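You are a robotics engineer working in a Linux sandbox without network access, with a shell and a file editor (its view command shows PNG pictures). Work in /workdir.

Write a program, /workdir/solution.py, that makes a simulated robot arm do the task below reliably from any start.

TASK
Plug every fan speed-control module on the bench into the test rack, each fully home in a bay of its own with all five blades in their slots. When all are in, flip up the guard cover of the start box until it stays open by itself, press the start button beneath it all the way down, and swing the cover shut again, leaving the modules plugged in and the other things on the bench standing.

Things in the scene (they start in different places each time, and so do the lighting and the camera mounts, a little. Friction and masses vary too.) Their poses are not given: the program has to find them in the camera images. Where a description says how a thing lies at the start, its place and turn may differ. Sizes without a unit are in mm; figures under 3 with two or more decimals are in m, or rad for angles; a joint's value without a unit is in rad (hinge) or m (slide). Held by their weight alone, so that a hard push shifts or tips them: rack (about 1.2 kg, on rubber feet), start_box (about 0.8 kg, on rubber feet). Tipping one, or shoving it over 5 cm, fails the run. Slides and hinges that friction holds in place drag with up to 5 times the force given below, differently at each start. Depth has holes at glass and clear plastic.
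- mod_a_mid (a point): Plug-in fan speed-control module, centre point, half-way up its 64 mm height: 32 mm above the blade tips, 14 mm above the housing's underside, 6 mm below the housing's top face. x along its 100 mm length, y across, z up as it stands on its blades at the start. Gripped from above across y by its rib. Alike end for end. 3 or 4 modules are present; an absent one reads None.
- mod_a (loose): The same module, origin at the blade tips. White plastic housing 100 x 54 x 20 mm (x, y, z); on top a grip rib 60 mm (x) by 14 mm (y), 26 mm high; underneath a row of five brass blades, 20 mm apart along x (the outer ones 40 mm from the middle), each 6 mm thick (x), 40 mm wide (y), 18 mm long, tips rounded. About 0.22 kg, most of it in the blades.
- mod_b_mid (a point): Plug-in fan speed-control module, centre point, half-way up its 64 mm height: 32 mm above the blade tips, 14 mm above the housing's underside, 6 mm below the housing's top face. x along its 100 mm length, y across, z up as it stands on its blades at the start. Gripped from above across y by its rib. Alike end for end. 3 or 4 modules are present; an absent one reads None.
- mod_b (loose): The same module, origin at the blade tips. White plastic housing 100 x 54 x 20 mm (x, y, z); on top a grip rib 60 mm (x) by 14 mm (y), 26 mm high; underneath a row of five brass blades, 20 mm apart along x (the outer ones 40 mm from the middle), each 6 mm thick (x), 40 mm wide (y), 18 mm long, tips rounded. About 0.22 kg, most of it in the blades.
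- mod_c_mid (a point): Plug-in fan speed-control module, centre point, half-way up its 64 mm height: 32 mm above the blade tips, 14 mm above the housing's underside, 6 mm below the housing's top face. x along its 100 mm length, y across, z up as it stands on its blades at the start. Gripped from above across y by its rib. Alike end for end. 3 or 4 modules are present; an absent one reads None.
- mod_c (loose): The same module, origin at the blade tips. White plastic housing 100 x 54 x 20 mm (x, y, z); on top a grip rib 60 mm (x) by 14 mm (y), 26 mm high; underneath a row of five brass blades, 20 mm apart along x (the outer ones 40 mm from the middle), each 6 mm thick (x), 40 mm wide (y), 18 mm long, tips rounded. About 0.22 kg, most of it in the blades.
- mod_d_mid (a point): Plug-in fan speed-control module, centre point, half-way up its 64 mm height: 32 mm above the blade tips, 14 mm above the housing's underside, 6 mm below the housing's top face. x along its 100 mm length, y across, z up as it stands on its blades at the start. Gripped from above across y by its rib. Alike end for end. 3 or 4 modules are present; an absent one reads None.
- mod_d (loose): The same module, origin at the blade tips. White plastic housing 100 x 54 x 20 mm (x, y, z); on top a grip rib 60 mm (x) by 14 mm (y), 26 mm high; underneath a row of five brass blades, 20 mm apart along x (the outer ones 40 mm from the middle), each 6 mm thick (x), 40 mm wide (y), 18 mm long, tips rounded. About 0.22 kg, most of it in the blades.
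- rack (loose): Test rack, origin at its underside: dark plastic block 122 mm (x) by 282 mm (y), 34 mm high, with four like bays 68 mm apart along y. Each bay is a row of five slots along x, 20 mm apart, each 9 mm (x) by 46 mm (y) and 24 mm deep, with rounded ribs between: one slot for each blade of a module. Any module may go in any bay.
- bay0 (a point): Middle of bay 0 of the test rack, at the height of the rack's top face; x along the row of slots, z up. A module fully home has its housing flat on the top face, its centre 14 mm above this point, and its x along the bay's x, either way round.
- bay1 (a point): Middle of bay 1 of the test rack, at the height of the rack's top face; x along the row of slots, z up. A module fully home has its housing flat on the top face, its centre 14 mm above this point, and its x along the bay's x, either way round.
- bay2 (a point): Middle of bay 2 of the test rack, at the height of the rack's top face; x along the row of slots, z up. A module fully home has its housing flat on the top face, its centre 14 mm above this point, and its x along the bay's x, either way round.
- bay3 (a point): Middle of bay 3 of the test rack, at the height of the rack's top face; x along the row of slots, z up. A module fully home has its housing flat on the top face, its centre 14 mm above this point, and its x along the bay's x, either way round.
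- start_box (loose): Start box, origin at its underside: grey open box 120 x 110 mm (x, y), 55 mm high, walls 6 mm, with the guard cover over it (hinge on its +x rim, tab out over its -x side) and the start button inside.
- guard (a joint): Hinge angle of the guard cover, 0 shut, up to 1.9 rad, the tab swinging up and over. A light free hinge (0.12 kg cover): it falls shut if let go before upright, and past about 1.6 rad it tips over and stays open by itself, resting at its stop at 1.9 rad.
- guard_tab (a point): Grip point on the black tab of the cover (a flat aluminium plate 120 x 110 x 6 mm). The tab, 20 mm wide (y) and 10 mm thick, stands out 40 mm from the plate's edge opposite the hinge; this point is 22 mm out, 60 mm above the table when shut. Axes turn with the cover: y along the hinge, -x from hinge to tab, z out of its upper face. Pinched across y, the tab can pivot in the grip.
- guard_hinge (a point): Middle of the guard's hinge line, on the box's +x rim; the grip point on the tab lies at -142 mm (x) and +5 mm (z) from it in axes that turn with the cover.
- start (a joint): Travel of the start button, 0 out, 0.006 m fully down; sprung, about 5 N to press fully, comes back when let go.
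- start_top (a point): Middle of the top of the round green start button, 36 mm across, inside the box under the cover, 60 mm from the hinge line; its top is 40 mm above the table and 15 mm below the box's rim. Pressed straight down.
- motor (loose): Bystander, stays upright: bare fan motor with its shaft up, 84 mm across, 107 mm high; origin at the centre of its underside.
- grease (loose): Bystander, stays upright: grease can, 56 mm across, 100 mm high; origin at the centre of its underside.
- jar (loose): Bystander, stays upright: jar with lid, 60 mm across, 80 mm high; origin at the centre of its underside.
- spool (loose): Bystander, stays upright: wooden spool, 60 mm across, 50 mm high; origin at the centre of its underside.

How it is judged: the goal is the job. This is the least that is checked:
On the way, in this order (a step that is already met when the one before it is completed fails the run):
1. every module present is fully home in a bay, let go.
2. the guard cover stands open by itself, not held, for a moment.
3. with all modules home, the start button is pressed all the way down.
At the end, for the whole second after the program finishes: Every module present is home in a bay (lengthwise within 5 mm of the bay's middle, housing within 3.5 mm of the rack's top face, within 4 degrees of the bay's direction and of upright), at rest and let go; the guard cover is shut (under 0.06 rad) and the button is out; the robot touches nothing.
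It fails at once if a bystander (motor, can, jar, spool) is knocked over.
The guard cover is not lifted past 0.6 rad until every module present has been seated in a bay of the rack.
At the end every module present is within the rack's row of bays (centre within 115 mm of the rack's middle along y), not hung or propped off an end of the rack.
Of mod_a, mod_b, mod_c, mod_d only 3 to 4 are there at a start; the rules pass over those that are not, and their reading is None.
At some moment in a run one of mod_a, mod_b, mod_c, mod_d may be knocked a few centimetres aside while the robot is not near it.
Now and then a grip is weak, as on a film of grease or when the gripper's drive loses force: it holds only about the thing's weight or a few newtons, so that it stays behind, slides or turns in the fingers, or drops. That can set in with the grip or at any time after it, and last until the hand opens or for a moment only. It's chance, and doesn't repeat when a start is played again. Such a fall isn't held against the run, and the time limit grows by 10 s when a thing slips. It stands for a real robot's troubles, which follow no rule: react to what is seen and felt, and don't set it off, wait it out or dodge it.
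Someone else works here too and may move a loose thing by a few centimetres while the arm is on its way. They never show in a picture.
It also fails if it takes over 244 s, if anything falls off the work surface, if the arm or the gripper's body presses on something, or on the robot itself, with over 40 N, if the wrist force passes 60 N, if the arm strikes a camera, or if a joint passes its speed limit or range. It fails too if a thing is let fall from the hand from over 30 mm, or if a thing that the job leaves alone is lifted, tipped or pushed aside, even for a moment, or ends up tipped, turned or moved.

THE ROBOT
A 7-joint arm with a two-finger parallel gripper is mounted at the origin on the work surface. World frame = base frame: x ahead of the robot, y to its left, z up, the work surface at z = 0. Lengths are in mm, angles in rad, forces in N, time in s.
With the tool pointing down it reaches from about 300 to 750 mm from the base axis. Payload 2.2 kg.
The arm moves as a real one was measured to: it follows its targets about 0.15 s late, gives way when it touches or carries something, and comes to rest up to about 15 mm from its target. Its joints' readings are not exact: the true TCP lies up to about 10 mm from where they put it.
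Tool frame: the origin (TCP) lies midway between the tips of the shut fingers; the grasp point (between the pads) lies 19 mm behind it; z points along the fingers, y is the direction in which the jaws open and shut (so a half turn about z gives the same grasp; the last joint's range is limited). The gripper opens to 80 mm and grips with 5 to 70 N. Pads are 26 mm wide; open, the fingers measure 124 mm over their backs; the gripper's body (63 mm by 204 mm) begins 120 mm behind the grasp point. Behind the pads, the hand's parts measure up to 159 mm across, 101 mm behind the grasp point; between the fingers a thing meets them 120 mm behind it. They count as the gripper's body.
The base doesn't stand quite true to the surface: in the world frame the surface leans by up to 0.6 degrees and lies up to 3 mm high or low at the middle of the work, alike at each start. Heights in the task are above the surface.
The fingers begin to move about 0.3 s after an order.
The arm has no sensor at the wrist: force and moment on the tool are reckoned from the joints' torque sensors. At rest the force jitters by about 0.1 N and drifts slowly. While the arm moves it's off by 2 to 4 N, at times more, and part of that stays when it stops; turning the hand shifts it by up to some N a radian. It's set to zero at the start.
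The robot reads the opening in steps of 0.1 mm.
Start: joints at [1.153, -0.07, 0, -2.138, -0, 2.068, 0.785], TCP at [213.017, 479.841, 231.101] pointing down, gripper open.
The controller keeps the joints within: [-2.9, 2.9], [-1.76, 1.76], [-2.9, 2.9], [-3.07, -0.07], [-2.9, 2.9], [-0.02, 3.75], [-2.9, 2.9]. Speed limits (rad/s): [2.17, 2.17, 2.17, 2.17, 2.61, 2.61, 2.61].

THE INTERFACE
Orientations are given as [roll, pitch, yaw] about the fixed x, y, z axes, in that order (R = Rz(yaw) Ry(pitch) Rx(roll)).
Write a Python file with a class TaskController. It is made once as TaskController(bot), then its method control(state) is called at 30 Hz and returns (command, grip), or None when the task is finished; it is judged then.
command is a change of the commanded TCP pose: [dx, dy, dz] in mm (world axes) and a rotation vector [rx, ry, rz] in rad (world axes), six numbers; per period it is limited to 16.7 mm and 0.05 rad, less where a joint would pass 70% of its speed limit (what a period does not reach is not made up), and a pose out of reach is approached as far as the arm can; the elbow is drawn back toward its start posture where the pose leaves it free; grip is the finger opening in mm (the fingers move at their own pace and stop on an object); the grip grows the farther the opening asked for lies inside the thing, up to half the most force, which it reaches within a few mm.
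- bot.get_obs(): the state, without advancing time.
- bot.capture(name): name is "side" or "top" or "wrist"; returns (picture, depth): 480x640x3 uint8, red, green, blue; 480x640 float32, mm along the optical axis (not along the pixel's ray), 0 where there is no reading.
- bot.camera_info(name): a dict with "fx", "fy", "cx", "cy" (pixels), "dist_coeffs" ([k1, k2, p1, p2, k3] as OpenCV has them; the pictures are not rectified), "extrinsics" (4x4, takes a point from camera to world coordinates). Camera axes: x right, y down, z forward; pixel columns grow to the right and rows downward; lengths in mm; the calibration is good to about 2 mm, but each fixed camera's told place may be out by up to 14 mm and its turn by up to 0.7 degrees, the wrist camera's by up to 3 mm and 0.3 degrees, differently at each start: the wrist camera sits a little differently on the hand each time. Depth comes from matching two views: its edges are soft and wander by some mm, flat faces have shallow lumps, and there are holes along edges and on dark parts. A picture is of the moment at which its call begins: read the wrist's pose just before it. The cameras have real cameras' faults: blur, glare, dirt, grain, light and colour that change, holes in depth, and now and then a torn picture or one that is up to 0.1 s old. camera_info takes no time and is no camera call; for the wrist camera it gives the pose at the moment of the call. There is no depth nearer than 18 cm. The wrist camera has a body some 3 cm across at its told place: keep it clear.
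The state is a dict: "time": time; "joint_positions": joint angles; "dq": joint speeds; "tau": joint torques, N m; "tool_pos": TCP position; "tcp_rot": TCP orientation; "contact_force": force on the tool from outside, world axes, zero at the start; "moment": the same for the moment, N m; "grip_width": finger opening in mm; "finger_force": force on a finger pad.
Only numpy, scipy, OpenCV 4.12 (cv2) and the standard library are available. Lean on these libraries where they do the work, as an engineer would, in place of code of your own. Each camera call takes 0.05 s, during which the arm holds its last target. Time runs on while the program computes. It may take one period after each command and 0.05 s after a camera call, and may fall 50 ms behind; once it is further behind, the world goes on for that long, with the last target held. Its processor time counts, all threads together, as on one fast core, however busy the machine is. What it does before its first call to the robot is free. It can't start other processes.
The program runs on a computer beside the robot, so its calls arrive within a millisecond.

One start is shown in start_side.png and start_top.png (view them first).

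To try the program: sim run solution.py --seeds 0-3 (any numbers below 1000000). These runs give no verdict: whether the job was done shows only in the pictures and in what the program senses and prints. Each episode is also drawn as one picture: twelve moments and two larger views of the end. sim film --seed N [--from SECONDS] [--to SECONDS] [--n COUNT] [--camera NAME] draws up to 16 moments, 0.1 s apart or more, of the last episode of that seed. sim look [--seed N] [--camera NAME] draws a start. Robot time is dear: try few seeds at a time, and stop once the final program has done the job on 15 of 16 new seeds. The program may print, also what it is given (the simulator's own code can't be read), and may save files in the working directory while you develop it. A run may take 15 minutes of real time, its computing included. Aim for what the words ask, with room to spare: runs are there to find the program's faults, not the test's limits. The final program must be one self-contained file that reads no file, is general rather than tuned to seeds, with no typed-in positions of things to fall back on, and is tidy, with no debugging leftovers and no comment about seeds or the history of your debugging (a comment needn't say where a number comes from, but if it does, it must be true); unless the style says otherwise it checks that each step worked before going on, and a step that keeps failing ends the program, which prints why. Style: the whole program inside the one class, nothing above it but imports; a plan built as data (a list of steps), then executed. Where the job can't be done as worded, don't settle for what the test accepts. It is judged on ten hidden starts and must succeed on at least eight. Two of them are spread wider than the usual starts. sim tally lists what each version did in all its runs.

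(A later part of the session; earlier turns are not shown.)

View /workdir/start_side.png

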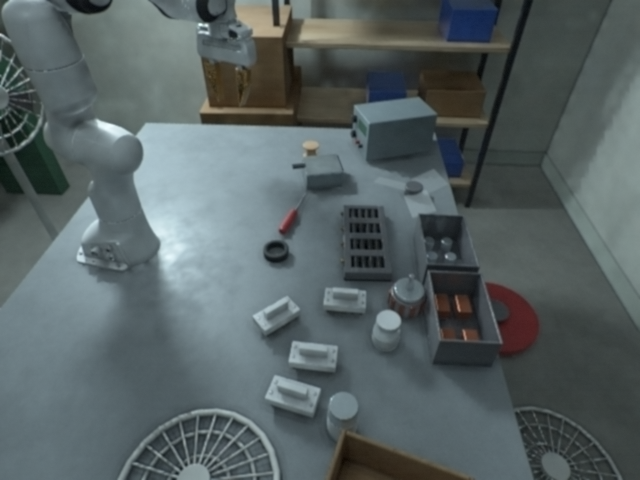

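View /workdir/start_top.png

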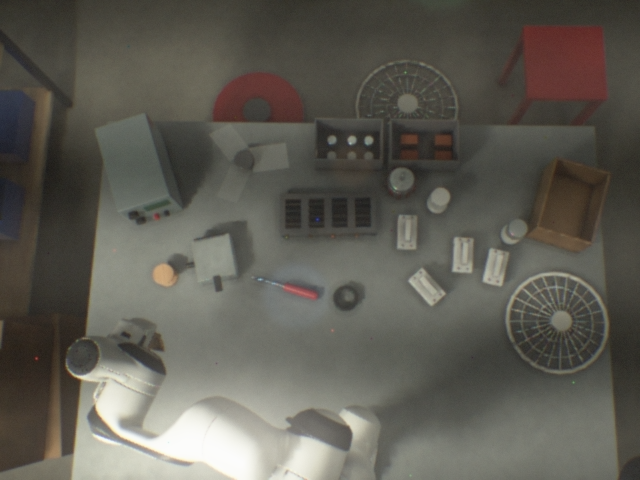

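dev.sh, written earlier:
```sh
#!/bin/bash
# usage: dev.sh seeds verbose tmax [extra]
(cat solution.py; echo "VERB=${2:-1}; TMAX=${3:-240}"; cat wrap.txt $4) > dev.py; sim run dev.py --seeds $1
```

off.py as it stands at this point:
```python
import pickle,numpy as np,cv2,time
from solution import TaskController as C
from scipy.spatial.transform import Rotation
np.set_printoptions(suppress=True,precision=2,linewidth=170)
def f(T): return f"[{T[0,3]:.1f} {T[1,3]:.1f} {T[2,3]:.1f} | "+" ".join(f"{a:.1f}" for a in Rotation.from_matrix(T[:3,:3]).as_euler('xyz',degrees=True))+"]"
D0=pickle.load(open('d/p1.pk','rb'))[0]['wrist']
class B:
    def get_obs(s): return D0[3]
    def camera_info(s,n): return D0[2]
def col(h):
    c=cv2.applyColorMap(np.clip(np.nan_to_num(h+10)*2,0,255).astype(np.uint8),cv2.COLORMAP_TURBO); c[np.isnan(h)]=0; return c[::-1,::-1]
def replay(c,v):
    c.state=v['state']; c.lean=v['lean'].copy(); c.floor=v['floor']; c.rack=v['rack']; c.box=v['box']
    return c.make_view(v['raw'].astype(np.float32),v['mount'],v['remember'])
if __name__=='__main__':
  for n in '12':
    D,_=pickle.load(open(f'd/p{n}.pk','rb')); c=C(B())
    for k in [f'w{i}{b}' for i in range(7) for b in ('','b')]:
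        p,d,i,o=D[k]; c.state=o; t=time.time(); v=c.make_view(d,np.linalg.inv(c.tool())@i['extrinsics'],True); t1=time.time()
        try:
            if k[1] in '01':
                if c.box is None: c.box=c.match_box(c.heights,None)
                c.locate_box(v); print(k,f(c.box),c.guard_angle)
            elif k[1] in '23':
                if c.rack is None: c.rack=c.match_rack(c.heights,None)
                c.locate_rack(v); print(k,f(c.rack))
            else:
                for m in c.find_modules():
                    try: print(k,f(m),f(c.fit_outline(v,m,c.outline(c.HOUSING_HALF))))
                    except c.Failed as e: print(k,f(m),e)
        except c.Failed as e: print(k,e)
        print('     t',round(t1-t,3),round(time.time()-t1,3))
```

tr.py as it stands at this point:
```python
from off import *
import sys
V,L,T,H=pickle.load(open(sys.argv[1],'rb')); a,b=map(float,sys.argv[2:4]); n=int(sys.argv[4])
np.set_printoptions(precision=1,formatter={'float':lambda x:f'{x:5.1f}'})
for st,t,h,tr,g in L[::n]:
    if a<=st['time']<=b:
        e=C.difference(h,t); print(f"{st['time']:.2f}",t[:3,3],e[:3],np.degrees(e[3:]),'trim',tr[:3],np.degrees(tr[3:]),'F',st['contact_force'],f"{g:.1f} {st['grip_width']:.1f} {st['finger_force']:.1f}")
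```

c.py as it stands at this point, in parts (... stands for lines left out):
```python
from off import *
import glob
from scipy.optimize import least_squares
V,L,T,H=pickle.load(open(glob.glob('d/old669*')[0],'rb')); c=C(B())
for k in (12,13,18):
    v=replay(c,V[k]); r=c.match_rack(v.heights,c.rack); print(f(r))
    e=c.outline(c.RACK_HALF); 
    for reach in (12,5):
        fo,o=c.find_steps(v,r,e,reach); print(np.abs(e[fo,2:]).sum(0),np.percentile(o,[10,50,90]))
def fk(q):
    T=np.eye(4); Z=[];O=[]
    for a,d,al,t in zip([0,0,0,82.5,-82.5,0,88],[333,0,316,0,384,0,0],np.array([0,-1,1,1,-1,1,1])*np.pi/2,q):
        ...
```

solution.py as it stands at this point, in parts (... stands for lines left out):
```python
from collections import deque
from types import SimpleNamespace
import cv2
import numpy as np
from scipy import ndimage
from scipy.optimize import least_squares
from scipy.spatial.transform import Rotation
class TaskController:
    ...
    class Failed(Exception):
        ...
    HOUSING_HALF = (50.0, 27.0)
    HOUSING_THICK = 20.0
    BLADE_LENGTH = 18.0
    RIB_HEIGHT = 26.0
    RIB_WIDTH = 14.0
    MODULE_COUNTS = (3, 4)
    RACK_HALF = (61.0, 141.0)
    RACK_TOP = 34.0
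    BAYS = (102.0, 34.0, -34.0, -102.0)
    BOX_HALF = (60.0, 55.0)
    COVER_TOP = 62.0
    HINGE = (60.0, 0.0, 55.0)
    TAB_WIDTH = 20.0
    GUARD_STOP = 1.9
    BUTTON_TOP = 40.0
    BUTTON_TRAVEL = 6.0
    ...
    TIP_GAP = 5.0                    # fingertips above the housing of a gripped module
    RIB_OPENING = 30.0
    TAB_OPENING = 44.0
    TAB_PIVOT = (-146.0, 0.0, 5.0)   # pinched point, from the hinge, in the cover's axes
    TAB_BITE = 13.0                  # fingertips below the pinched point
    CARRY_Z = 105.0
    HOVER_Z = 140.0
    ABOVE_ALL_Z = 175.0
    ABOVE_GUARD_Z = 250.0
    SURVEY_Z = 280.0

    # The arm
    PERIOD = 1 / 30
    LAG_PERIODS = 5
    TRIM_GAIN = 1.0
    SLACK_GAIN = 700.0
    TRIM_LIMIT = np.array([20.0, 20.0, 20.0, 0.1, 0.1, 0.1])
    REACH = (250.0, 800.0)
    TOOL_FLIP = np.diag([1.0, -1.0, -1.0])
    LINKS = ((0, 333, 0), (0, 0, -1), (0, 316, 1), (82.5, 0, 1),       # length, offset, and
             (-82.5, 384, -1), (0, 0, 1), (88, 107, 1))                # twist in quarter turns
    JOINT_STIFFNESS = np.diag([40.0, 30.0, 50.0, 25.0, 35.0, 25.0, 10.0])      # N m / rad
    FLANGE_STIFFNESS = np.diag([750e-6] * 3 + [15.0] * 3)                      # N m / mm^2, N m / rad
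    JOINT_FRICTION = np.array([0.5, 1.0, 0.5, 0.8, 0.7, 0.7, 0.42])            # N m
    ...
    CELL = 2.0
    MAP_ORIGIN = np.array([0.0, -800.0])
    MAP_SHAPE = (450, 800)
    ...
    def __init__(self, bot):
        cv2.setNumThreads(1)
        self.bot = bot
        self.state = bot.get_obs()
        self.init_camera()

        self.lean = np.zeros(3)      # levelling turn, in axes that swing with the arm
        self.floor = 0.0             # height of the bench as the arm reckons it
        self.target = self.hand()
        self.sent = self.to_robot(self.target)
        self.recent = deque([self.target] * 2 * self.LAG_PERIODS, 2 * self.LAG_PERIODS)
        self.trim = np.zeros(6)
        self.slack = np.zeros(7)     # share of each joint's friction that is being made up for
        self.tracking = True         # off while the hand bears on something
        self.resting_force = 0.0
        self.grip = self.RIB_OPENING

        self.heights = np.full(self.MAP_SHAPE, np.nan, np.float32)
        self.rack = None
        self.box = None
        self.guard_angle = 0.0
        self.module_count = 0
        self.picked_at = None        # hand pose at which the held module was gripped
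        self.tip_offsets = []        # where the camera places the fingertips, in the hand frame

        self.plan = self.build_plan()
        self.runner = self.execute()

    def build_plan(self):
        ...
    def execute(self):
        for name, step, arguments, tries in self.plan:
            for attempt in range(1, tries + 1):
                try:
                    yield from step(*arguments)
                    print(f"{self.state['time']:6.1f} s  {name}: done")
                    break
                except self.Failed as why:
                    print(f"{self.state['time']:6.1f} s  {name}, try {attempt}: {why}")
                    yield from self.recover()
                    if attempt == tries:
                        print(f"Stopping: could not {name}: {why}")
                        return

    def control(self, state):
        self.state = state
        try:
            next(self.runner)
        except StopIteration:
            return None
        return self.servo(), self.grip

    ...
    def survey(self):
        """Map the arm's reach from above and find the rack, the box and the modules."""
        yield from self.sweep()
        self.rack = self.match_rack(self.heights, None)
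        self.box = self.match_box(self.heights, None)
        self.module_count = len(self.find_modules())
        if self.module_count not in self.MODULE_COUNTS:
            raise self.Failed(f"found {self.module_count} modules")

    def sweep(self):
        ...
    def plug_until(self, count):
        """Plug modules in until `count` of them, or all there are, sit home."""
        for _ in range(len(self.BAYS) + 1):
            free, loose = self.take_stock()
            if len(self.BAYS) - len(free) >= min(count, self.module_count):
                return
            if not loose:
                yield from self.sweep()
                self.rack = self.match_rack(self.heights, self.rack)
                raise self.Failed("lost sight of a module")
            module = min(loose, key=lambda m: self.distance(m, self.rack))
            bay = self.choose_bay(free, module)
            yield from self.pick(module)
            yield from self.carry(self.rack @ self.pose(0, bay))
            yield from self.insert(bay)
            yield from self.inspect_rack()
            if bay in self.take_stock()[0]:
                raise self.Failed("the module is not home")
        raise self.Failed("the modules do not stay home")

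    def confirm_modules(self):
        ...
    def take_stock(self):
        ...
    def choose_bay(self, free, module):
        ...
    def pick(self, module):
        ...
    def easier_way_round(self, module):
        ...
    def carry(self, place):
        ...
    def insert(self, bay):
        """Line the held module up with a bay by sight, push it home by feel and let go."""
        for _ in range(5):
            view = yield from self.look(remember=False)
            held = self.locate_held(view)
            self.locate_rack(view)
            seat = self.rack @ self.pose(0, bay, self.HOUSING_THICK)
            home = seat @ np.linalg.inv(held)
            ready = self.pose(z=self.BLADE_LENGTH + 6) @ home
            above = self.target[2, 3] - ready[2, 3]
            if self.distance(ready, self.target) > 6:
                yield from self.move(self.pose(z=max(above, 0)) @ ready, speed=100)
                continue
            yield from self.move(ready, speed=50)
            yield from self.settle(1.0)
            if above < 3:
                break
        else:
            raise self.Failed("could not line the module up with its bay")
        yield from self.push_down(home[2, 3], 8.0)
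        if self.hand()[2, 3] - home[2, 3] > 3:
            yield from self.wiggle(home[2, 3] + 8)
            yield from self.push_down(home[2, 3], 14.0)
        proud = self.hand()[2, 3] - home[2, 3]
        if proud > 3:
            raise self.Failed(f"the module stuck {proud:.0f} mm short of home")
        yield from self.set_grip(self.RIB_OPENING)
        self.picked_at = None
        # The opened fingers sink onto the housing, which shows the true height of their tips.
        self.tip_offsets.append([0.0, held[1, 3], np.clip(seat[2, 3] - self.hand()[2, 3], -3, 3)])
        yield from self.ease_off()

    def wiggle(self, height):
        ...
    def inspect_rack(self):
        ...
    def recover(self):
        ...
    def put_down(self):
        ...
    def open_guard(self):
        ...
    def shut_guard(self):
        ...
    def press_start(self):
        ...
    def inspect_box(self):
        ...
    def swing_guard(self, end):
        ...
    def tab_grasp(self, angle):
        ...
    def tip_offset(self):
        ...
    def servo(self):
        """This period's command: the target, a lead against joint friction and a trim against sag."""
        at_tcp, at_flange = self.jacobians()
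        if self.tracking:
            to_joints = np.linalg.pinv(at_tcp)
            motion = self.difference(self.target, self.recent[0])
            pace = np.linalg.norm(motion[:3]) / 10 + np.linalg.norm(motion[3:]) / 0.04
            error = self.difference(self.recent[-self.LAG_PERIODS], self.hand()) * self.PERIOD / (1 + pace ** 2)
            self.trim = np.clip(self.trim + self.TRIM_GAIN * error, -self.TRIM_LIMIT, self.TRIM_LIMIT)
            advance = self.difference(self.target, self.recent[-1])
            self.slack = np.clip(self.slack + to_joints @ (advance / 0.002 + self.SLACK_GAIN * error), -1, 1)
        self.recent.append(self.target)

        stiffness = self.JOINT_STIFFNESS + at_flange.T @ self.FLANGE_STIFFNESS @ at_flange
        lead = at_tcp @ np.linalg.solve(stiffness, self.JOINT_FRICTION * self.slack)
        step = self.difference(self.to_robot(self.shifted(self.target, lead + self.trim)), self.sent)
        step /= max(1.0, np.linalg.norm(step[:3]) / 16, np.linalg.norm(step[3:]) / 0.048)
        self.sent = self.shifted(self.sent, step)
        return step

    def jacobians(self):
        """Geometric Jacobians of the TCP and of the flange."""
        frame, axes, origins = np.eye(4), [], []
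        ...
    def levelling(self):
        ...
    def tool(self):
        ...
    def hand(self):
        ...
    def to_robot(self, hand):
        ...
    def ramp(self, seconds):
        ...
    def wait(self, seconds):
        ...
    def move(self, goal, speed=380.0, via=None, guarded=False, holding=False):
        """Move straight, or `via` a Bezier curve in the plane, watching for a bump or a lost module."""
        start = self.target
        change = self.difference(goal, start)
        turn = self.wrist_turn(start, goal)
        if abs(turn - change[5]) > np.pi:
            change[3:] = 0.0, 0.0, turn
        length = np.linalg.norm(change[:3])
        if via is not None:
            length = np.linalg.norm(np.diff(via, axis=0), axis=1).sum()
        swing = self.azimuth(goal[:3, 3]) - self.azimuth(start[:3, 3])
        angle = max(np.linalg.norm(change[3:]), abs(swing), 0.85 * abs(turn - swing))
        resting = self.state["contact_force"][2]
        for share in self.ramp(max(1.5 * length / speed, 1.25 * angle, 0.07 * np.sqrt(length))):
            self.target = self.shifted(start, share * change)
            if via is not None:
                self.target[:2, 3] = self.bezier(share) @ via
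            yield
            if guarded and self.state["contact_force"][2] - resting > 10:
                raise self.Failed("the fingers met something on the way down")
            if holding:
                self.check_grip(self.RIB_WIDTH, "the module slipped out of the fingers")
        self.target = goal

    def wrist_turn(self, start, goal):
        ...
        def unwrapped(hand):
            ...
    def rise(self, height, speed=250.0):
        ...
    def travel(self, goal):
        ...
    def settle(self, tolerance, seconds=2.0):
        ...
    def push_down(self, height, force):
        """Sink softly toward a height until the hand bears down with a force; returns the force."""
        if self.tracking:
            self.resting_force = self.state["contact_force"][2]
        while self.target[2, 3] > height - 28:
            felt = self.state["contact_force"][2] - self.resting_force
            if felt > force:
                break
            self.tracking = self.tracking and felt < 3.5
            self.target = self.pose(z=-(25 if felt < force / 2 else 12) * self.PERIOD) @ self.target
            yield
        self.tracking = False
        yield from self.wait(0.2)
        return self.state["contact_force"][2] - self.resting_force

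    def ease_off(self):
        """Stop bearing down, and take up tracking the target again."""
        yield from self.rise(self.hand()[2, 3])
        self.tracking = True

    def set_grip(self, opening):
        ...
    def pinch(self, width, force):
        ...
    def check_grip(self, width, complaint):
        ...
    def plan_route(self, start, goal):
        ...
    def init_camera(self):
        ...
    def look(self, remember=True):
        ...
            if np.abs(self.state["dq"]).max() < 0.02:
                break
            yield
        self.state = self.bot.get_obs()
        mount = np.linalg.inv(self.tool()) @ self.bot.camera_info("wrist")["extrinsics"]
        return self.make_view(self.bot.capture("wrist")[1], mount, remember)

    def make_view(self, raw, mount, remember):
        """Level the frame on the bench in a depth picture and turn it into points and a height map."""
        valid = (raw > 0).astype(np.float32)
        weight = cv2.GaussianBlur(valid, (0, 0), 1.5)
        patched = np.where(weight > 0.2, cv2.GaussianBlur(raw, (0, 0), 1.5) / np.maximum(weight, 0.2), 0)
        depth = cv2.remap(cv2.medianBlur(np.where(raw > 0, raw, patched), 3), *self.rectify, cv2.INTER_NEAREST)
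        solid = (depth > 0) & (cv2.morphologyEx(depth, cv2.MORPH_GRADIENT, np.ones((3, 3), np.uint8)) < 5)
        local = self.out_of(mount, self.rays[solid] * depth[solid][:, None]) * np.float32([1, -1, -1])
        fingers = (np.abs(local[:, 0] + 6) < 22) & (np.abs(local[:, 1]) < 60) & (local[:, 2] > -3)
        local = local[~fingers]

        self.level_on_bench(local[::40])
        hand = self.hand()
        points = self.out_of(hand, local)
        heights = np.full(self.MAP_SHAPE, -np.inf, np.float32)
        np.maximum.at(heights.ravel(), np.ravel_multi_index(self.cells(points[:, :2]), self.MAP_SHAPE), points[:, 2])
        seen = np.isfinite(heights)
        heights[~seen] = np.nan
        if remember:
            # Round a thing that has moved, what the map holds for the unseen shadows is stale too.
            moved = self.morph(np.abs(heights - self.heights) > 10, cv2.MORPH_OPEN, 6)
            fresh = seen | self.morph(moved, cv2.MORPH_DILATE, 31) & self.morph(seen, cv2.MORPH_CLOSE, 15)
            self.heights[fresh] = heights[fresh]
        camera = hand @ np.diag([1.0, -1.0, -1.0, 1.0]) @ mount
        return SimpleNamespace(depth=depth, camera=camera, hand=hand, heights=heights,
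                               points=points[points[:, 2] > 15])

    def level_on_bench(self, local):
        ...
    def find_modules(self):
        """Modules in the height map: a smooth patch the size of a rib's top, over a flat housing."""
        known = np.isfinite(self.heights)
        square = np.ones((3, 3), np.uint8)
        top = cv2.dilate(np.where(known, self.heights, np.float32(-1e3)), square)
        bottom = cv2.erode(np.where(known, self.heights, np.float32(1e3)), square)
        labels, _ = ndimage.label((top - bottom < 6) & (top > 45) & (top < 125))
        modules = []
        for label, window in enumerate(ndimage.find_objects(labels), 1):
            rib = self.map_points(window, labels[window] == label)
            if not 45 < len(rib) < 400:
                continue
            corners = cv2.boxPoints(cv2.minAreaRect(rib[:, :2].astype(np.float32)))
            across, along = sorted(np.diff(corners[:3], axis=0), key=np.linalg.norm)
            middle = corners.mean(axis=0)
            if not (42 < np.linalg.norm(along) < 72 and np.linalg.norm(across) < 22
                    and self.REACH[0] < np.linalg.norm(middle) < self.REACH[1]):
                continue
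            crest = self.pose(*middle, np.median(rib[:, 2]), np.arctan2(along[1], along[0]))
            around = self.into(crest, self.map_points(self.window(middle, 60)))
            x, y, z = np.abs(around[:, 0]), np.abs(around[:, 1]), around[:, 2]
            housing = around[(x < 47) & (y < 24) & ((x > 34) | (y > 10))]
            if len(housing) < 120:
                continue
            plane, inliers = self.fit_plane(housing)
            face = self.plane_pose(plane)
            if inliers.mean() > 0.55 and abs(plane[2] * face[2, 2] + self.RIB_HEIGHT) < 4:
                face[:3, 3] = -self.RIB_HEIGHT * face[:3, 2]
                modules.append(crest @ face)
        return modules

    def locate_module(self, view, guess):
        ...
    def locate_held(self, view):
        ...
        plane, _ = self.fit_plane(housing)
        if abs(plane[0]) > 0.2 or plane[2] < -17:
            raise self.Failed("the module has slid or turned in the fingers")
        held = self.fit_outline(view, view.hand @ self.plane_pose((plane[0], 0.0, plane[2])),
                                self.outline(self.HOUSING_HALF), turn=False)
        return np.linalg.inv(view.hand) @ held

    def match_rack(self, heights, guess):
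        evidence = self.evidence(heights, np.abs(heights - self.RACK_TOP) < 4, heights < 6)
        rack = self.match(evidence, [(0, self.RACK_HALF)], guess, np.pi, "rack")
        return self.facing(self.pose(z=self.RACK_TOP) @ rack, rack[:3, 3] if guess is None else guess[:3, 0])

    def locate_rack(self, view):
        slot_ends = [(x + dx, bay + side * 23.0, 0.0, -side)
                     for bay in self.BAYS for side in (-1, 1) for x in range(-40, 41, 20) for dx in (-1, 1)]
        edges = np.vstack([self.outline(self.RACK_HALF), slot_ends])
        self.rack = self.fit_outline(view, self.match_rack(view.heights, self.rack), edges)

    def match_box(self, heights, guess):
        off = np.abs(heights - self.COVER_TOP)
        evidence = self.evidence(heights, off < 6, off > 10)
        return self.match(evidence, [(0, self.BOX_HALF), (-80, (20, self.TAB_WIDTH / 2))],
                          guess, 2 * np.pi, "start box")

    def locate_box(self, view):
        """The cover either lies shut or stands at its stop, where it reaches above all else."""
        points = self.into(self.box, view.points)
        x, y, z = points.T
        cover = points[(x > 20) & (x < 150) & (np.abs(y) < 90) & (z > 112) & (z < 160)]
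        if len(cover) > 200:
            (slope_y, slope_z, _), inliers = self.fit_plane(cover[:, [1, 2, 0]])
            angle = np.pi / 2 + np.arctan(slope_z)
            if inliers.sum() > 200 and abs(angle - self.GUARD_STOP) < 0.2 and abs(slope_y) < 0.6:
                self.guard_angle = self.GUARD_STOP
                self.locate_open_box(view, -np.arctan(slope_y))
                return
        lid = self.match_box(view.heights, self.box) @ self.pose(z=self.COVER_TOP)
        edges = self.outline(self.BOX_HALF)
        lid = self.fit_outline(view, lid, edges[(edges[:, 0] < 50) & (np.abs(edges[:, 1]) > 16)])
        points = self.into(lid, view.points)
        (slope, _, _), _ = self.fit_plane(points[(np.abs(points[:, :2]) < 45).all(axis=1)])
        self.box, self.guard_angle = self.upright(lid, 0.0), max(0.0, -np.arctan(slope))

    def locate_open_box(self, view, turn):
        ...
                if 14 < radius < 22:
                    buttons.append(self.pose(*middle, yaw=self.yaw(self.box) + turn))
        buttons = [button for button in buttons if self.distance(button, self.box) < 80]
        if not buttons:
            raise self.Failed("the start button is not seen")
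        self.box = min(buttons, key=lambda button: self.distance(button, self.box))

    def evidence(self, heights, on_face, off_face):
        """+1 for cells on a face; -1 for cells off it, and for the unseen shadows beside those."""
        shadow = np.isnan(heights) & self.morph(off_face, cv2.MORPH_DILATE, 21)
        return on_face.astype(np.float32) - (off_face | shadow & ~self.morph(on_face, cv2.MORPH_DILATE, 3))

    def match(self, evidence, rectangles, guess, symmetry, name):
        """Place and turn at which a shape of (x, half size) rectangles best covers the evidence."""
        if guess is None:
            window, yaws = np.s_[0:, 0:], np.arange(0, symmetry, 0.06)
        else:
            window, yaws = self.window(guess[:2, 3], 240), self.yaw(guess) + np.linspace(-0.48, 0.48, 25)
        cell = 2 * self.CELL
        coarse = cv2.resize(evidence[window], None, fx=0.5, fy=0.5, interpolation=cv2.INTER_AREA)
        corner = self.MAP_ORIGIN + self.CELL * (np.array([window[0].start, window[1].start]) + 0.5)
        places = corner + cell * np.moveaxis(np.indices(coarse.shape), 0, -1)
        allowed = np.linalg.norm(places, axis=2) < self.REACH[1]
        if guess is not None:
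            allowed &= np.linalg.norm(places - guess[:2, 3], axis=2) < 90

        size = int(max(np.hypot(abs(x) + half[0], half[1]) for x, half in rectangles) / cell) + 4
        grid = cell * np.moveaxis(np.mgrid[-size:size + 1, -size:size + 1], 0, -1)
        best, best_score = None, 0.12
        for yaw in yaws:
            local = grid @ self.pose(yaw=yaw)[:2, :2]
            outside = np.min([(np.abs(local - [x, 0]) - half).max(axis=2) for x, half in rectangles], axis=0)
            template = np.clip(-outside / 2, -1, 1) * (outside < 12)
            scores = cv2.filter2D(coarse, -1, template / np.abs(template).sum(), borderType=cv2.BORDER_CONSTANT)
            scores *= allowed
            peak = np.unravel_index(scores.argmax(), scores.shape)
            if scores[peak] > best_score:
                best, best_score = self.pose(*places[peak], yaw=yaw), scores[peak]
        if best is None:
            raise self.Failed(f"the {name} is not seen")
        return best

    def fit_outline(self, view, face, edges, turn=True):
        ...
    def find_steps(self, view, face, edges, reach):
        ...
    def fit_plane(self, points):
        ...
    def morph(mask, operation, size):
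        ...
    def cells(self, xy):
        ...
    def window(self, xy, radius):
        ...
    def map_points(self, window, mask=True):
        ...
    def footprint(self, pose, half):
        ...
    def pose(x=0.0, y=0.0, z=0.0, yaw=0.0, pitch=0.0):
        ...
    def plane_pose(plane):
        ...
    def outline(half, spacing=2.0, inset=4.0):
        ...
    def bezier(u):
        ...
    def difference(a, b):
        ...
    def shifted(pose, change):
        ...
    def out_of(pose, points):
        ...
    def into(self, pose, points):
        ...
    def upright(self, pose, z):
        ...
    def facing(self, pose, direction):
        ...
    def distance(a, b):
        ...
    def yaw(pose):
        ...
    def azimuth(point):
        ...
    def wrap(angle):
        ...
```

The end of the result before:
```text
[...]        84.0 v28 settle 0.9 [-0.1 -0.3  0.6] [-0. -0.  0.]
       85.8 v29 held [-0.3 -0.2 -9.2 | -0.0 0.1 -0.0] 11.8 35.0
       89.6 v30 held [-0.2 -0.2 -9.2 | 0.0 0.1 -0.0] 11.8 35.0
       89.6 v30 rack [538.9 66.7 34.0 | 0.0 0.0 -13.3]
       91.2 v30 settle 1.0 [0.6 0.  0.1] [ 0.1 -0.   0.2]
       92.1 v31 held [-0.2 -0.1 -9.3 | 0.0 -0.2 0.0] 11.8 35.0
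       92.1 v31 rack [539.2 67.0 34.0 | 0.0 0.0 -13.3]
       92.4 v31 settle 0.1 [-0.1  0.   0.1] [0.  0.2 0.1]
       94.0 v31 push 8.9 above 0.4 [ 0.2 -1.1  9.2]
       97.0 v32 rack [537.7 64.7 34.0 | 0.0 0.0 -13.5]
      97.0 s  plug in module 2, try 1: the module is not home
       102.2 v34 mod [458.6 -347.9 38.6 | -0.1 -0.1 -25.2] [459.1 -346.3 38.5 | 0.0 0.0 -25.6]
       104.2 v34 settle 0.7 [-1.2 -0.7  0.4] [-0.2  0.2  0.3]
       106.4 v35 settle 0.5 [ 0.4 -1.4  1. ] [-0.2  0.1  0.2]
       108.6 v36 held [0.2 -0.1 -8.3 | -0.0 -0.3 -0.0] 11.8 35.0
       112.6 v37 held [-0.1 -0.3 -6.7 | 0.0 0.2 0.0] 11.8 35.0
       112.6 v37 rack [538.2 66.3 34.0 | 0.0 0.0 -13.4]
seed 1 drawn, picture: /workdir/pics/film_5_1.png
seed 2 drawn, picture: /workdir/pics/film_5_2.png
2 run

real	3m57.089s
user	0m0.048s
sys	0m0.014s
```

```bash
cd /workdir; cat > e.py <<'E'
from off import *
V,L,T,H=pickle.load(open('d/old669.pk','rb')); c=C(B()); out=[]
for k,vv in enumerate(V):
    v=replay(c,vv)
    if k in (13,14,15): print(k,[f(m) for m in c.find_modules()]); out.append(col(c.heights[c.window(np.array([669,170]),130)]))
    if k in (10,12,18):
        h=v.heights; e=c.evidence(h,np.abs(h-34)<4,h<6); w=c.window(np.array([669,170]),130); out.append(col(e[w]*40+50))
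out=[cv2.resize(o,None,fx=4,fy=4,interpolation=0) for o in out]
cv2.imwrite('m.png',np.vstack([np.hstack(out[:3]),np.hstack(out[3:])]))
E
python3 e.py
```

View /workdir/m.png

```text
13 ['[475.4 -269.7 37.8 | -0.4 -0.4 -73.1]', '[494.2 -412.1 38.1 | 0.1 0.2 14.0]', '[530.5 -125.1 37.7 | 0.0 -0.1 -84.8]']
14 ['[475.4 -269.7 37.8 | -0.4 -0.4 -73.1]', '[494.2 -412.1 38.1 | 0.1 0.2 14.0]', '[530.0 -125.0 37.9 | -0.3 0.0 -84.8]']
15 ['[475.5 -269.6 37.8 | -0.2 -0.1 -73.1]', '[494.2 -412.1 38.1 | 0.1 0.2 14.0]', '[534.0 -123.1 38.1 | 0.2 -0.2 -81.9]']
```

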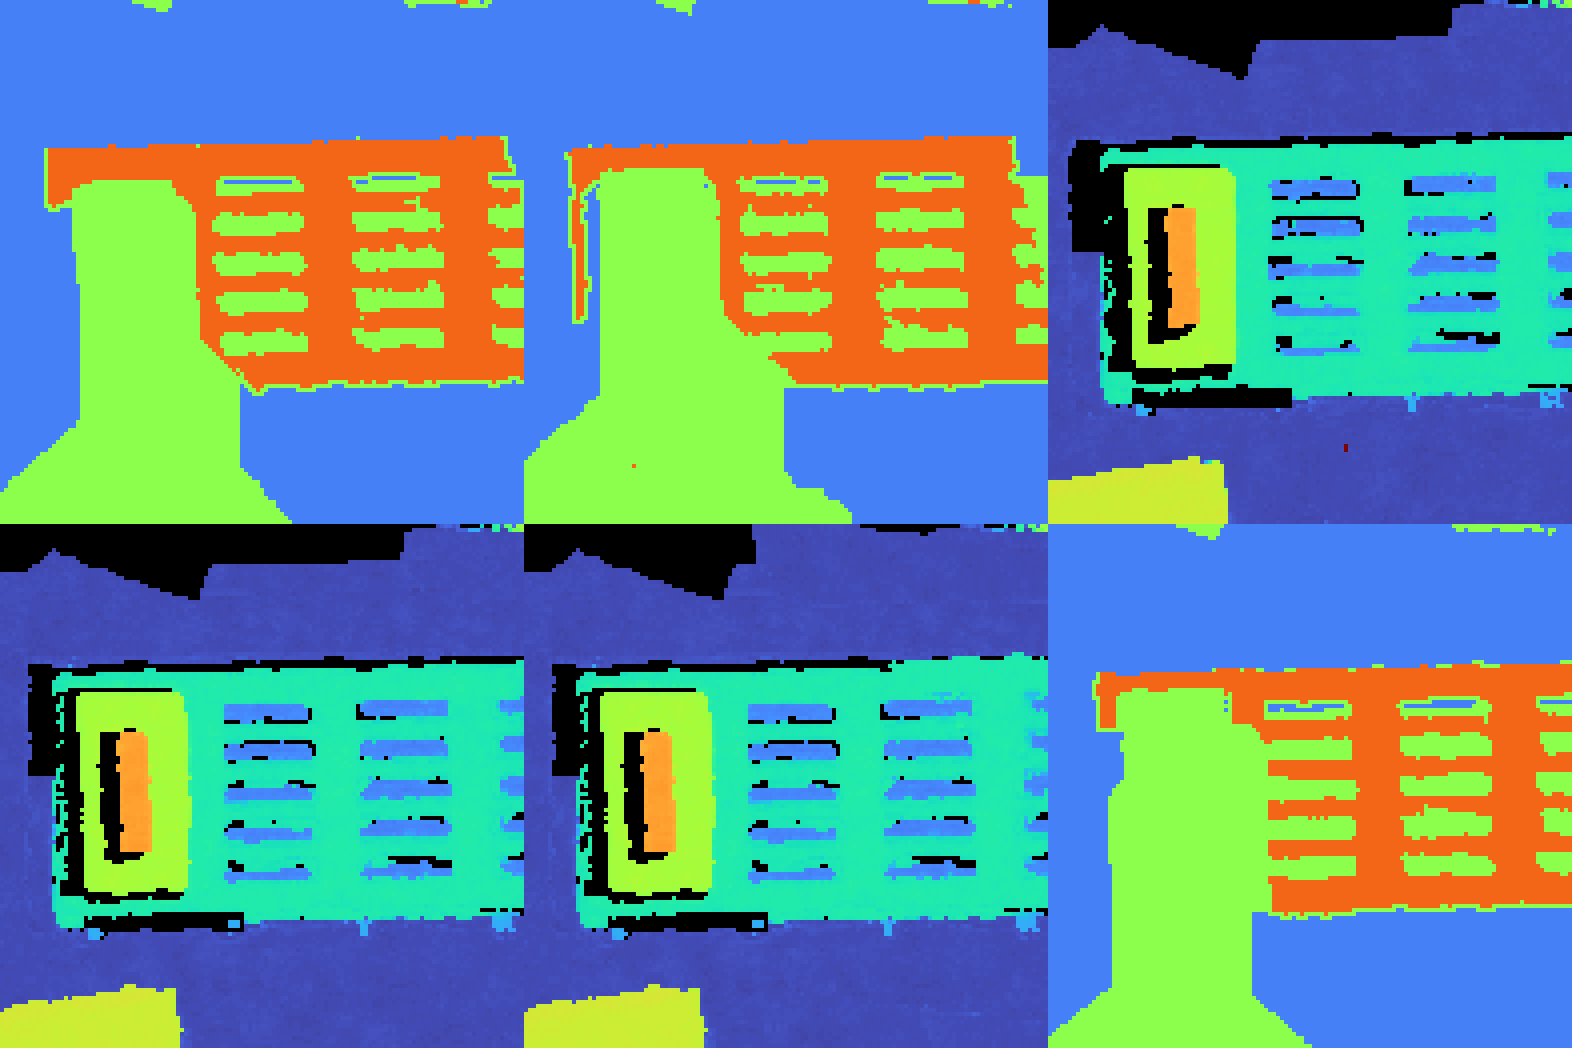

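```bash
cd /workdir; cat > ed.py <<'E'
s=open('solution.py').read()
def R(a,b,n=1):
    global s
    assert s.count(a)==n,(a,s.count(a)); s=s.replace(a,b); open('solution.py','w').write(s)
def S(a,b,new):
    global s
    i=s.index(a); j=s.index(b,i); s=s[:i]+new+s[j:]; open('solution.py','w').write(s)
E
python3 - <<'E'
from ed import *
R("ndimage.label((top - bottom < 6)","ndimage.label(known & (top - bottom < 6)")
S('    def match_rack','    def locate_rack','''    def match_rack(self, view, guess):
        evidence = self.evidence(view, self.RACK_TOP, 6)
        rack = self.match(evidence, [(0, self.RACK_HALF)], guess, np.pi, "rack")
        return self.facing(self.pose(z=self.RACK_TOP) @ rack, rack[:3, 3] if guess is None else guess[:3, 0])

''')
S('    def match_box','        return self.match(ev','''    def match_box(self, view, guess):
        evidence = self.evidence(view, self.COVER_TOP, self.COVER_TOP - 9)
''')
S('    def evidence','    def match(','''    def evidence(self, view, level, below):
        """Map of +1 where a face is seen at a level, -1 where the camera sees down through that level."""
        evidence = np.zeros(self.MAP_SHAPE, np.float32)
        eye, z = view.camera[:3, 3], view.points[:, 2]
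        low = view.points[z < below]
        evidence[self.cells(eye[:2] + (low[:, :2] - eye[:2]) * (eye[2] - level) / (eye[2] - low[:, 2:]))] = -1
        evidence[self.cells(view.points[np.abs(z - level) < 5, :2])] = 1
        return evidence

''')
R("self.match_rack(self.heights,","self.match_rack(self.overview(),",2)
R("self.match_box(self.heights,","self.match_box(self.overview(),")
R("self.match_rack(view.heights,","self.match_rack(view,"); R("self.match_box(view.heights,","self.match_box(view,")
R('''heights=heights,
                               points=points[points[:, 2] > 15])
''','''heights=heights, points=points)

    def overview(self):
        """The whole height map as a view from far above."""
        return SimpleNamespace(camera=self.pose(z=1e6), points=self.map_points(np.s_[0:, 0:]))
''')
R('''                    yield from step(*arguments)
''','''                    for _ in step(*arguments):
                        yield
                        if np.linalg.norm(self.state["contact_force"]) > self.FORCE_LIMIT:
                            raise self.Failed("the hand pressed too hard on something")
''')
R("    REACH =","    FORCE_LIMIT = 30.0\n    REACH =")
R("np.array([20.0, 20.0, 20.0, 0.1, 0.1, 0.1])","np.array([12.0, 12.0, 12.0, 0.1, 0.1, 0.1])")
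R("self.move(ready, speed=50)","self.move(ready, speed=50, guarded=True)")
S('        if self.tracking:\n            self.resting','    def ease_off','''        if self.tracking:
            self.resting_force = self.felt()
        while True:
            felt = self.felt() - self.resting_force
            at_end = self.target[2, 3] < height - 28
            if felt > force or at_end:
                yield from self.wait(0.25)
                felt = self.felt() - self.resting_force
                if felt > force - 1 or at_end:
                    self.tracking = False
                    return felt
            self.tracking = self.tracking and self.hand()[2, 3] - self.target[2, 3] < 6
            self.target = self.pose(z=-(25 if felt < force / 2 else 12) * self.PERIOD) @ self.target
            yield

    def felt(self):
        """Upward force on the hand, rid of single spikes."""
        return np.median(self.forces)

''')
R('''        resting = self.state["contact_force"][2]
''','''        resting = self.felt()
''')
R('''guarded and self.state["contact_force"][2] - resting''','guarded and self.felt() - resting')
R('''        self.state = state
''','''        self.state = state
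        self.forces.append(state["contact_force"][2])
''')
R('''        self.resting_force = 0.0
''','''        self.forces = deque([0.0], 5)
        self.resting_force = 0.0
''')
w=open('wrap.txt').read()
w=w.replace("s.T=[]; super","s.T=[]; s.fn=f'd/r{int(time.time()*100)%10000000}.pk'; s.fh=open(s.fn,'wb'); print(s.fn); super")
w=w.replace("        s.L.append((st,s.target,s.hand(),s.trim.copy(),s.grip))","        s.dump('L',(st,s.target,s.hand(),np.r_[s.trim,s.slack],s.grip))")
w=w.replace("s.T.append(t)","s.dump('T',t)")
a=w.index('            n=f"d/r'); b=w.index('    def make_view')
w=w[:a]+"""            print('count',s.module_count, 'tip',np.round(s.tip_offset(),1)); s.dump('H',s.heights)
    def dump(s,k,x): pickle.dump((k,x),s.fh); s.fh.flush()
"""+w[b:]
w=w.replace("        return super().make_view","        s.dump('V',s.V[-1])\n        return super().make_view")
open('wrap.txt','w').write(w)
o=open('off.py').read().replace("def replay","""def load(n):
    R=dict(V=[],L=[],T=[],H=[np.zeros((9,9))]); h=open(n,'rb')
    try:
        while 1: k,x=pickle.load(h); R[k].append(x)
    except EOFError: return R['V'],R['L'],R['T'],R['H'][-1]
def replay"""); open('off.py','w').write(o)
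E
sed -i "s/pickle.load(open(sys.argv\[1\],'rb'))/load(sys.argv[1])/" show.py tr.py; sed -i "s/np.degrees(tr\[3:\])/tr[6:]/" tr.py; sed -i 's/match_rack(v.heights/match_rack(v/' c.py; python3 c.py | head -9; sed -i '/if k in (10/,+1d;/^out=/,$d' e.py; python3 e.py;  ./dev.sh 2 1 240
```

```text
[671.0 139.0 34.0 | 0.0 0.0 -0.7]
[174.  44.] [-5.51 -2.05  1.6 ]
[170.  44.] [-5.41 -2.07  1.7 ]
[667.0 133.0 34.0 | 0.0 0.0 1.5]
[282.  72.] [-2.3  0.1  1.9]
[282.  69.] [-2.2  0.2  2. ]
[671.0 133.0 34.0 | 0.0 0.0 1.5]
[240.  70.] [-3.31 -2.06  2.8 ]
[240.  70.] [-3.24 -1.96  2.63]
13 ['[475.4 -269.7 37.8 | -0.4 -0.4 -73.1]', '[494.2 -412.1 38.1 | 0.1 0.2 14.0]', '[530.5 -125.1 37.7 | 0.0 -0.1 -84.8]', '[667.0 235.0 54.4 | 0.2 0.1 2.4]']
14 ['[475.4 -269.7 37.8 | -0.4 -0.4 -73.1]', '[494.2 -412.1 38.1 | 0.1 0.2 14.0]', '[530.0 -125.0 37.9 | -0.3 0.0 -84.8]', '[666.9 234.7 54.3 | -0.3 0.0 2.9]']
15 ['[475.5 -269.6 37.8 | -0.2 -0.1 -73.1]', '[494.2 -412.1 38.1 | 0.1 0.2 14.0]', '[534.0 -123.1 38.1 | 0.2 -0.2 -81.9]', '[666.9 234.7 54.3 | -0.3 0.0 2.9]']
seed 2: ran (1.3 s)
  peaks (forces smoothed over 0.04 s; joint_speed as a share of its limit): {'wrist_N': 0.04, 'joint_speed': 0.0}
  printed:
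    d/r1836493.pk
1 run
```

```bash
cd /workdir; sed -i 's/^    def dump/        return r\n    def dump/' wrap.txt; rm d/r18*; ./dev.sh 1-2 1 240
```

```text
seed 1: ran (116.32 s, 1.02 s of it while the program computed)
  peaks (forces smoothed over 0.04 s; joint_speed as a share of its limit): {'wrist_N': 9.99, 'joint_speed': 0.49}; upsets: ['mod_c knocked at 35.9 s']
  printed:
    d/r1853395.pk
      14.1 s  survey the bench: done
       17.9 v7 mod [678.0 -115.0 37.9 | -0.0 0.1 -0.0] [680.0 -114.3 38.1 | 0.0 0.0 1.4]
       19.4 v7 settle 0.2 [ 1.2 -1.9  1.6] [-0.6 -0.4  0.2]
       20.9 v8 settle 0.2 [ 1.1 -1.5 -0.3] [-0.3 -0.  -0. ]
       23.2 v9 held [0.7 2.5 -6.2 | 0.0 -0.6 -0.0] 11.8 35.0
       25.4 v10 held [0.7 2.5 -6.2 | -0.0 -0.5 0.0] 11.8 35.0
       25.4 v10 rack [669.3 134.7 34.0 | 0.0 0.0 1.5]
       26.5 v10 settle 0.4 [0.3 0.7 0.3] [-0.  -0.2  0.1]
       26.8 v11 held [1.0 2.5 -6.1 | 0.0 -0.4 0.0] 11.8 35.0
       26.8 v11 rack [669.4 134.9 34.0 | 0.0 0.0 1.6]
       27.2 v11 settle 0.3 [-0.2  0.6  0.2] [ 0.3 -0.1 -0.1]
       28.9 v11 push 9.9 above -0.3 [-0.3 -0.7  8.6]
       31.5 v12 rack [668.6 132.9 34.0 | 0.0 0.0 1.4]
      31.5 s  plug in module 1: done
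       34.4 v13 mod [529.9 -124.0 37.8 | -0.1 -0.1 -81.5] [535.1 -126.4 38.1 | 0.0 0.0 -82.4]
       36.5 v13 settle 0.8 [-0.6 -0.9  0.7] [-0.1  0.1  0.2]
       37.8 v14 settle 0.2 [ 0.6 -0.4  0.5] [-0.1 -0.1 -0.3]
       39.7 v15 held [-0.3 2.3 -4.9 | -0.0 -0.6 -0.0] 11.8 35.0
       42.5 v16 held [-0.2 2.3 -5.0 | -0.0 -0.7 0.0] 11.8 35.0
       42.5 v16 rack [669.4 134.9 34.0 | 0.0 0.0 1.5]
       43.7 v16 settle 0.5 [ 0.9 -0.9 -0.6] [-0.2 -0.2  0. ]
       44.3 v17 held [-0.2 2.3 -4.8 | -0.0 -0.5 -0.0] 11.8 35.0
       44.3 v17 rack [669.8 134.7 34.0 | 0.0 0.0 1.6]
       44.6 v17 settle 0.1 [ 0.2  0.8 -0.2] [ 0.3 -0.2  0. ]
       46.3 v17 push 10.6 above -0.3 [-0.1 -0.7  9.4]
       48.9 v18 rack [668.3 132.7 34.0 | 0.0 0.0 1.4]
      48.9 s  plug in module 2: done
       51.6 v19 mod [473.9 -272.6 37.7 | 0.2 -0.1 -63.4] [478.5 -272.7 38.2 | 0.0 0.0 -71.0]
       53.5 v19 settle 0.6 [-1.5 -0.1  0.6] [-0.2  0.1 -0.2]
       55.4 v20 settle 0.2 [ 0.9 -1.3  0.9] [-0.2 -0.2  0.1]
       57.3 v21 held [-1.4 2.2 -7.3 | -0.0 -0.0 -0.0] 11.2 35.0
       60.5 v22 held [-1.2 2.4 -7.7 | -0.0 -0.4 -0.0] 11.2 35.0
       60.5 v22 rack [669.9 134.2 34.0 | 0.0 0.0 1.4]
       61.7 v22 settle 0.5 [ 0.9 -0.7 -0.5] [-0.1 -0.2  0.4]
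       62.4 v23 held [-1.3 2.4 -7.5 | -0.0 -0.2 0.0] 11.2 35.0
       62.4 v23 rack [669.9 134.3 34.0 | 0.0 0.0 1.4]
       62.7 v23 settle 0.1 [-0.   0.6 -0.2] [ 0.2 -0.2  0.1]
       64.5 v23 push 10.8 above -0.3 [-0.2 -1.1 10.5]
       67.1 v24 rack [668.3 132.7 34.0 | 0.0 0.0 1.3]
      67.1 s  plug in module 3: done
       70.2 v25 mod [465.8 -356.9 38.3 | -0.0 -0.1 15.1] [462.5 -359.0 38.2 | 0.0 0.0 13.7]
       72.1 v25 settle 0.7 [-1.2 -0.3  0.9] [-0.2  0.2  0.1]
       73.9 v26 settle 0.5 [ 0.1 -1.  -0.2] [-0.1  0.2  0.1]
       75.8 v27 held [-0.1 2.6 -5.9 | 0.0 -0.4 0.0] 11.5 35.0
       79.0 v28 held [-0.2 2.5 -6.0 | 0.0 -0.7 0.0] 11.5 35.0
       79.0 v28 rack [670.0 133.9 34.0 | 0.0 0.0 1.3]
       80.7 v28 settle 1.0 [ 0.9  0.4 -0.4] [-0.1 -0.2  0.1]
       81.0 v29 held [-0.1 2.5 -6.0 | -0.0 -0.6 -0.0] 11.5 35.0
       81.0 v29 rack [670.3 133.8 34.0 | 0.0 0.0 1.4]
       81.2 v29 settle 0.1 [ 0.6  0.9 -0.4] [ 0.2 -0.1 -0. ]
       83.0 v29 push 10.4 above -0.6 [-0.1 -0.7  9.4]
       85.7 v30 rack [668.5 132.5 34.0 | 0.0 0.0 1.2]
      85.7 s  plug in module 4: done
      85.7 s  confirm that no module is left: done
       87.8 v31 box [501.2 262.1 0.0 | 0.0 0.0 9.2] 0.0
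       89.3 v31 settle 0.8 [-1.5 -1.2 -1.3] [-0.3  0.3 -0.1]
       90.4 v31 settle 0.1 [0.8 0.6 0.9] [ 0.  -0.3  0. ]
     101.7 s  open the guard, try 1: the start box is not seen
     105.2 s  open the guard, try 2: the start box is not seen
     108.9 s  open the guard, try 3: the start box is not seen
     112.6 s  open the guard, try 4: the start box is not seen
    Stopping: could not open the guard: the start box is not seen
    count 4 tip [0.  2.4 0.7]
seed 2: ran (126.88 s, 1.37 s of it while the program computed)
  peaks (forces smoothed over 0.04 s; joint_speed as a share of its limit): {'wrist_N': 10.57, 'joint_speed': 0.57}; upsets: ['mod_a was moved 19 mm at 36.8 s', 'mod_d knocked at 52.0 s']
  printed:
    d/r1853395.pk
      14.1 s  survey the bench: done
       18.3 v7 mod [398.2 -194.4 38.3 | -0.1 0.7 36.9] [401.8 -195.4 38.4 | 0.0 0.0 38.3]
       20.2 v7 settle 0.7 [-1.1  0.2  0.1] [-0.1  0.2 -0.3]
       22.7 v8 settle 0.7 [ 0.7 -0.4  1.5] [-0.1 -0.2  0.1]
       24.6 v9 held [-0.0 -0.2 -6.2 | -0.0 -0.4 0.0] 11.8 35.0
       27.5 v10 held [0.1 -0.2 -6.2 | 0.0 -0.3 -0.0] 11.8 35.0
       27.5 v10 rack [538.6 67.8 34.0 | 0.0 0.0 -13.6]
       29.4 v10 settle 1.2 [0.8 0.3 0.7] [ 0.  -0.1  0. ]
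       30.3 v11 held [0.3 -0.2 -6.3 | 0.0 -0.3 -0.0] 11.8 35.0
       30.3 v11 rack [538.7 68.0 34.0 | 0.0 0.0 -13.5]
       30.5 v11 settle 0.1 [-0.5  0.1  0.3] [0.  0.1 0.1]
       32.3 v11 push 10.9 above 0.1 [-0.1 -0.8 11.9]
       35.3 v12 rack [537.9 64.9 34.0 | 0.0 0.0 -13.3]
      35.3 s  plug in module 1: done
       37.7 v13 mod [657.7 -237.5 38.3 | 0.5 -0.2 52.4] [676.6 -246.9 38.4 | 0.0 0.0 50.0]
       39.0 v14 mod [676.6 -246.9 38.4 | 0.0 0.0 50.0] [676.6 -246.7 38.5 | 0.0 0.0 49.6]
       40.4 v14 settle 0.1 [ 0.5 -1.4  1.4] [-0.2 -0.3 -0.1]
       41.8 v15 settle 0.3 [ 0.4 -1.   0.1] [-0.1 -0.  -0.1]
       43.6 v16 held [0.8 0.1 -6.9 | 0.0 -0.3 0.0] 11.8 35.0
       46.4 v17 held [0.7 -0.1 -7.0 | -0.0 -0.7 -0.0] 11.8 35.0
       46.4 v17 rack [539.0 66.6 34.0 | 0.0 0.0 -13.4]
       47.6 v17 settle 0.5 [0.2 0.3 1. ] [ 0.2 -0.1 -0. ]
       47.9 v18 held [0.8 -0.2 -6.9 | 0.0 -0.4 -0.0] 11.8 35.0
       47.9 v18 rack [539.1 66.3 34.0 | 0.0 0.0 -13.3]
       48.2 v18 settle 0.1 [-0.  -0.1  0.8] [-0.  -0.4  0.2]
       49.9 v18 push 11.4 above 0.2 [-0.3 -0.3 10.3]
       52.9 v19 rack [537.9 64.6 34.0 | 0.0 0.0 -13.5]
      52.9 s  plug in module 2: done
       55.6 v20 mod [350.0 -303.2 38.3 | -0.4 -0.1 0.0] [351.2 -306.1 38.5 | 0.0 0.0 0.3]
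       58.0 v20 settle 1.1 [-1.8  0.1 -0.3] [-0.1  0.4 -0. ]
       60.2 v21 settle 0.5 [ 1.  -0.6  1.4] [-0.  -0.2 -0.1]
       62.1 v22 held [0.9 0.0 -6.3 | 0.0 -0.7 0.0] 11.8 35.0
       65.1 v23 held [1.1 -0.2 -6.1 | -0.0 -0.3 0.0] 11.8 35.0
       65.1 v23 rack [539.4 65.6 34.0 | 0.0 0.0 -13.3]
       66.9 v23 settle 1.0 [0.5 0.2 0.2] [ 0.1 -0.1  0.2]
       67.8 v24 held [1.2 -0.2 -6.1 | 0.0 -0.3 -0.0] 11.8 35.0
       67.8 v24 rack [539.5 65.7 34.0 | 0.0 0.0 -13.3]
       68.1 v24 settle 0.1 [0.2 0.2 0.2] [ 0.  -0.1  0. ]
       69.7 v24 push 10.2 above 0.5 [ 0.  -0.4  9.3]
       72.6 v25 rack [537.9 64.4 34.0 | 0.0 0.0 -13.5]
      72.6 s  plug in module 3: done
       75.3 v26 mod [458.7 -347.7 38.6 | -0.1 -0.0 -25.2] [459.3 -346.4 38.6 | 0.0 0.0 -25.5]
       76.8 v26 settle 0.1 [ 1. -1.  2.] [-0.2 -0.3  0.2]
       78.7 v27 settle 0.3 [ 0.4 -1.2  0.6] [-0.2  0.1 -0.1]
       80.9 v28 held [1.2 -0.2 -6.8 | 0.0 -0.6 0.0] 11.8 35.0
       83.4 v29 held [1.0 -0.1 -6.6 | -0.0 -0.4 0.0] 11.8 35.0
       83.4 v29 rack [539.9 65.3 34.0 | 0.0 0.0 -13.5]
       85.0 v29 settle 0.9 [-1.   0.3 -0.4] [ 0.1  0.2 -0.2]
       85.8 v30 held [1.2 -0.2 -6.7 | 0.0 -0.5 0.0] 11.8 35.0
       85.8 v30 rack [539.7 65.2 34.0 | 0.0 0.0 -13.2]
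       86.0 v30 settle 0.1 [-0.8  0.4 -0.3] [0.2 0.3 0.2]
       87.6 v30 push 10.3 above 0.1 [-0.4 -0.2  7.3]
       90.1 v31 rack [537.7 64.8 34.0 | 0.0 0.0 -13.5]
      90.1 s  plug in module 4: done
      90.1 s  confirm that no module is left: done
       92.6 v32 box [479.0 388.6 0.0 | 0.0 0.0 -29.9] 0.0
       93.8 v32 settle 0.6 [-0.2  0.8  0.5] [ 0.2  0.1 -0.1]
       95.2 v32 settle 0.5 [ 0.4  0.6 -0.7] [ 0.1 -0.1  0.3]
     106.0 s  open the guard, try 1: the start box is not seen
     111.4 s  open the guard, try 2: the start box is not seen
     116.8 s  open the guard, try 3: the start box is not seen
     122.2 s  open the guard, try 4: the start box is not seen
    Stopping: could not open the guard: the start box is not seen
    count 4 tip [ 0.  -0.2 -1.6]
seed 1 drawn, picture: /workdir/pics/film_8_1.png
seed 2 drawn, picture: /workdir/pics/film_8_2.png
2 run
```

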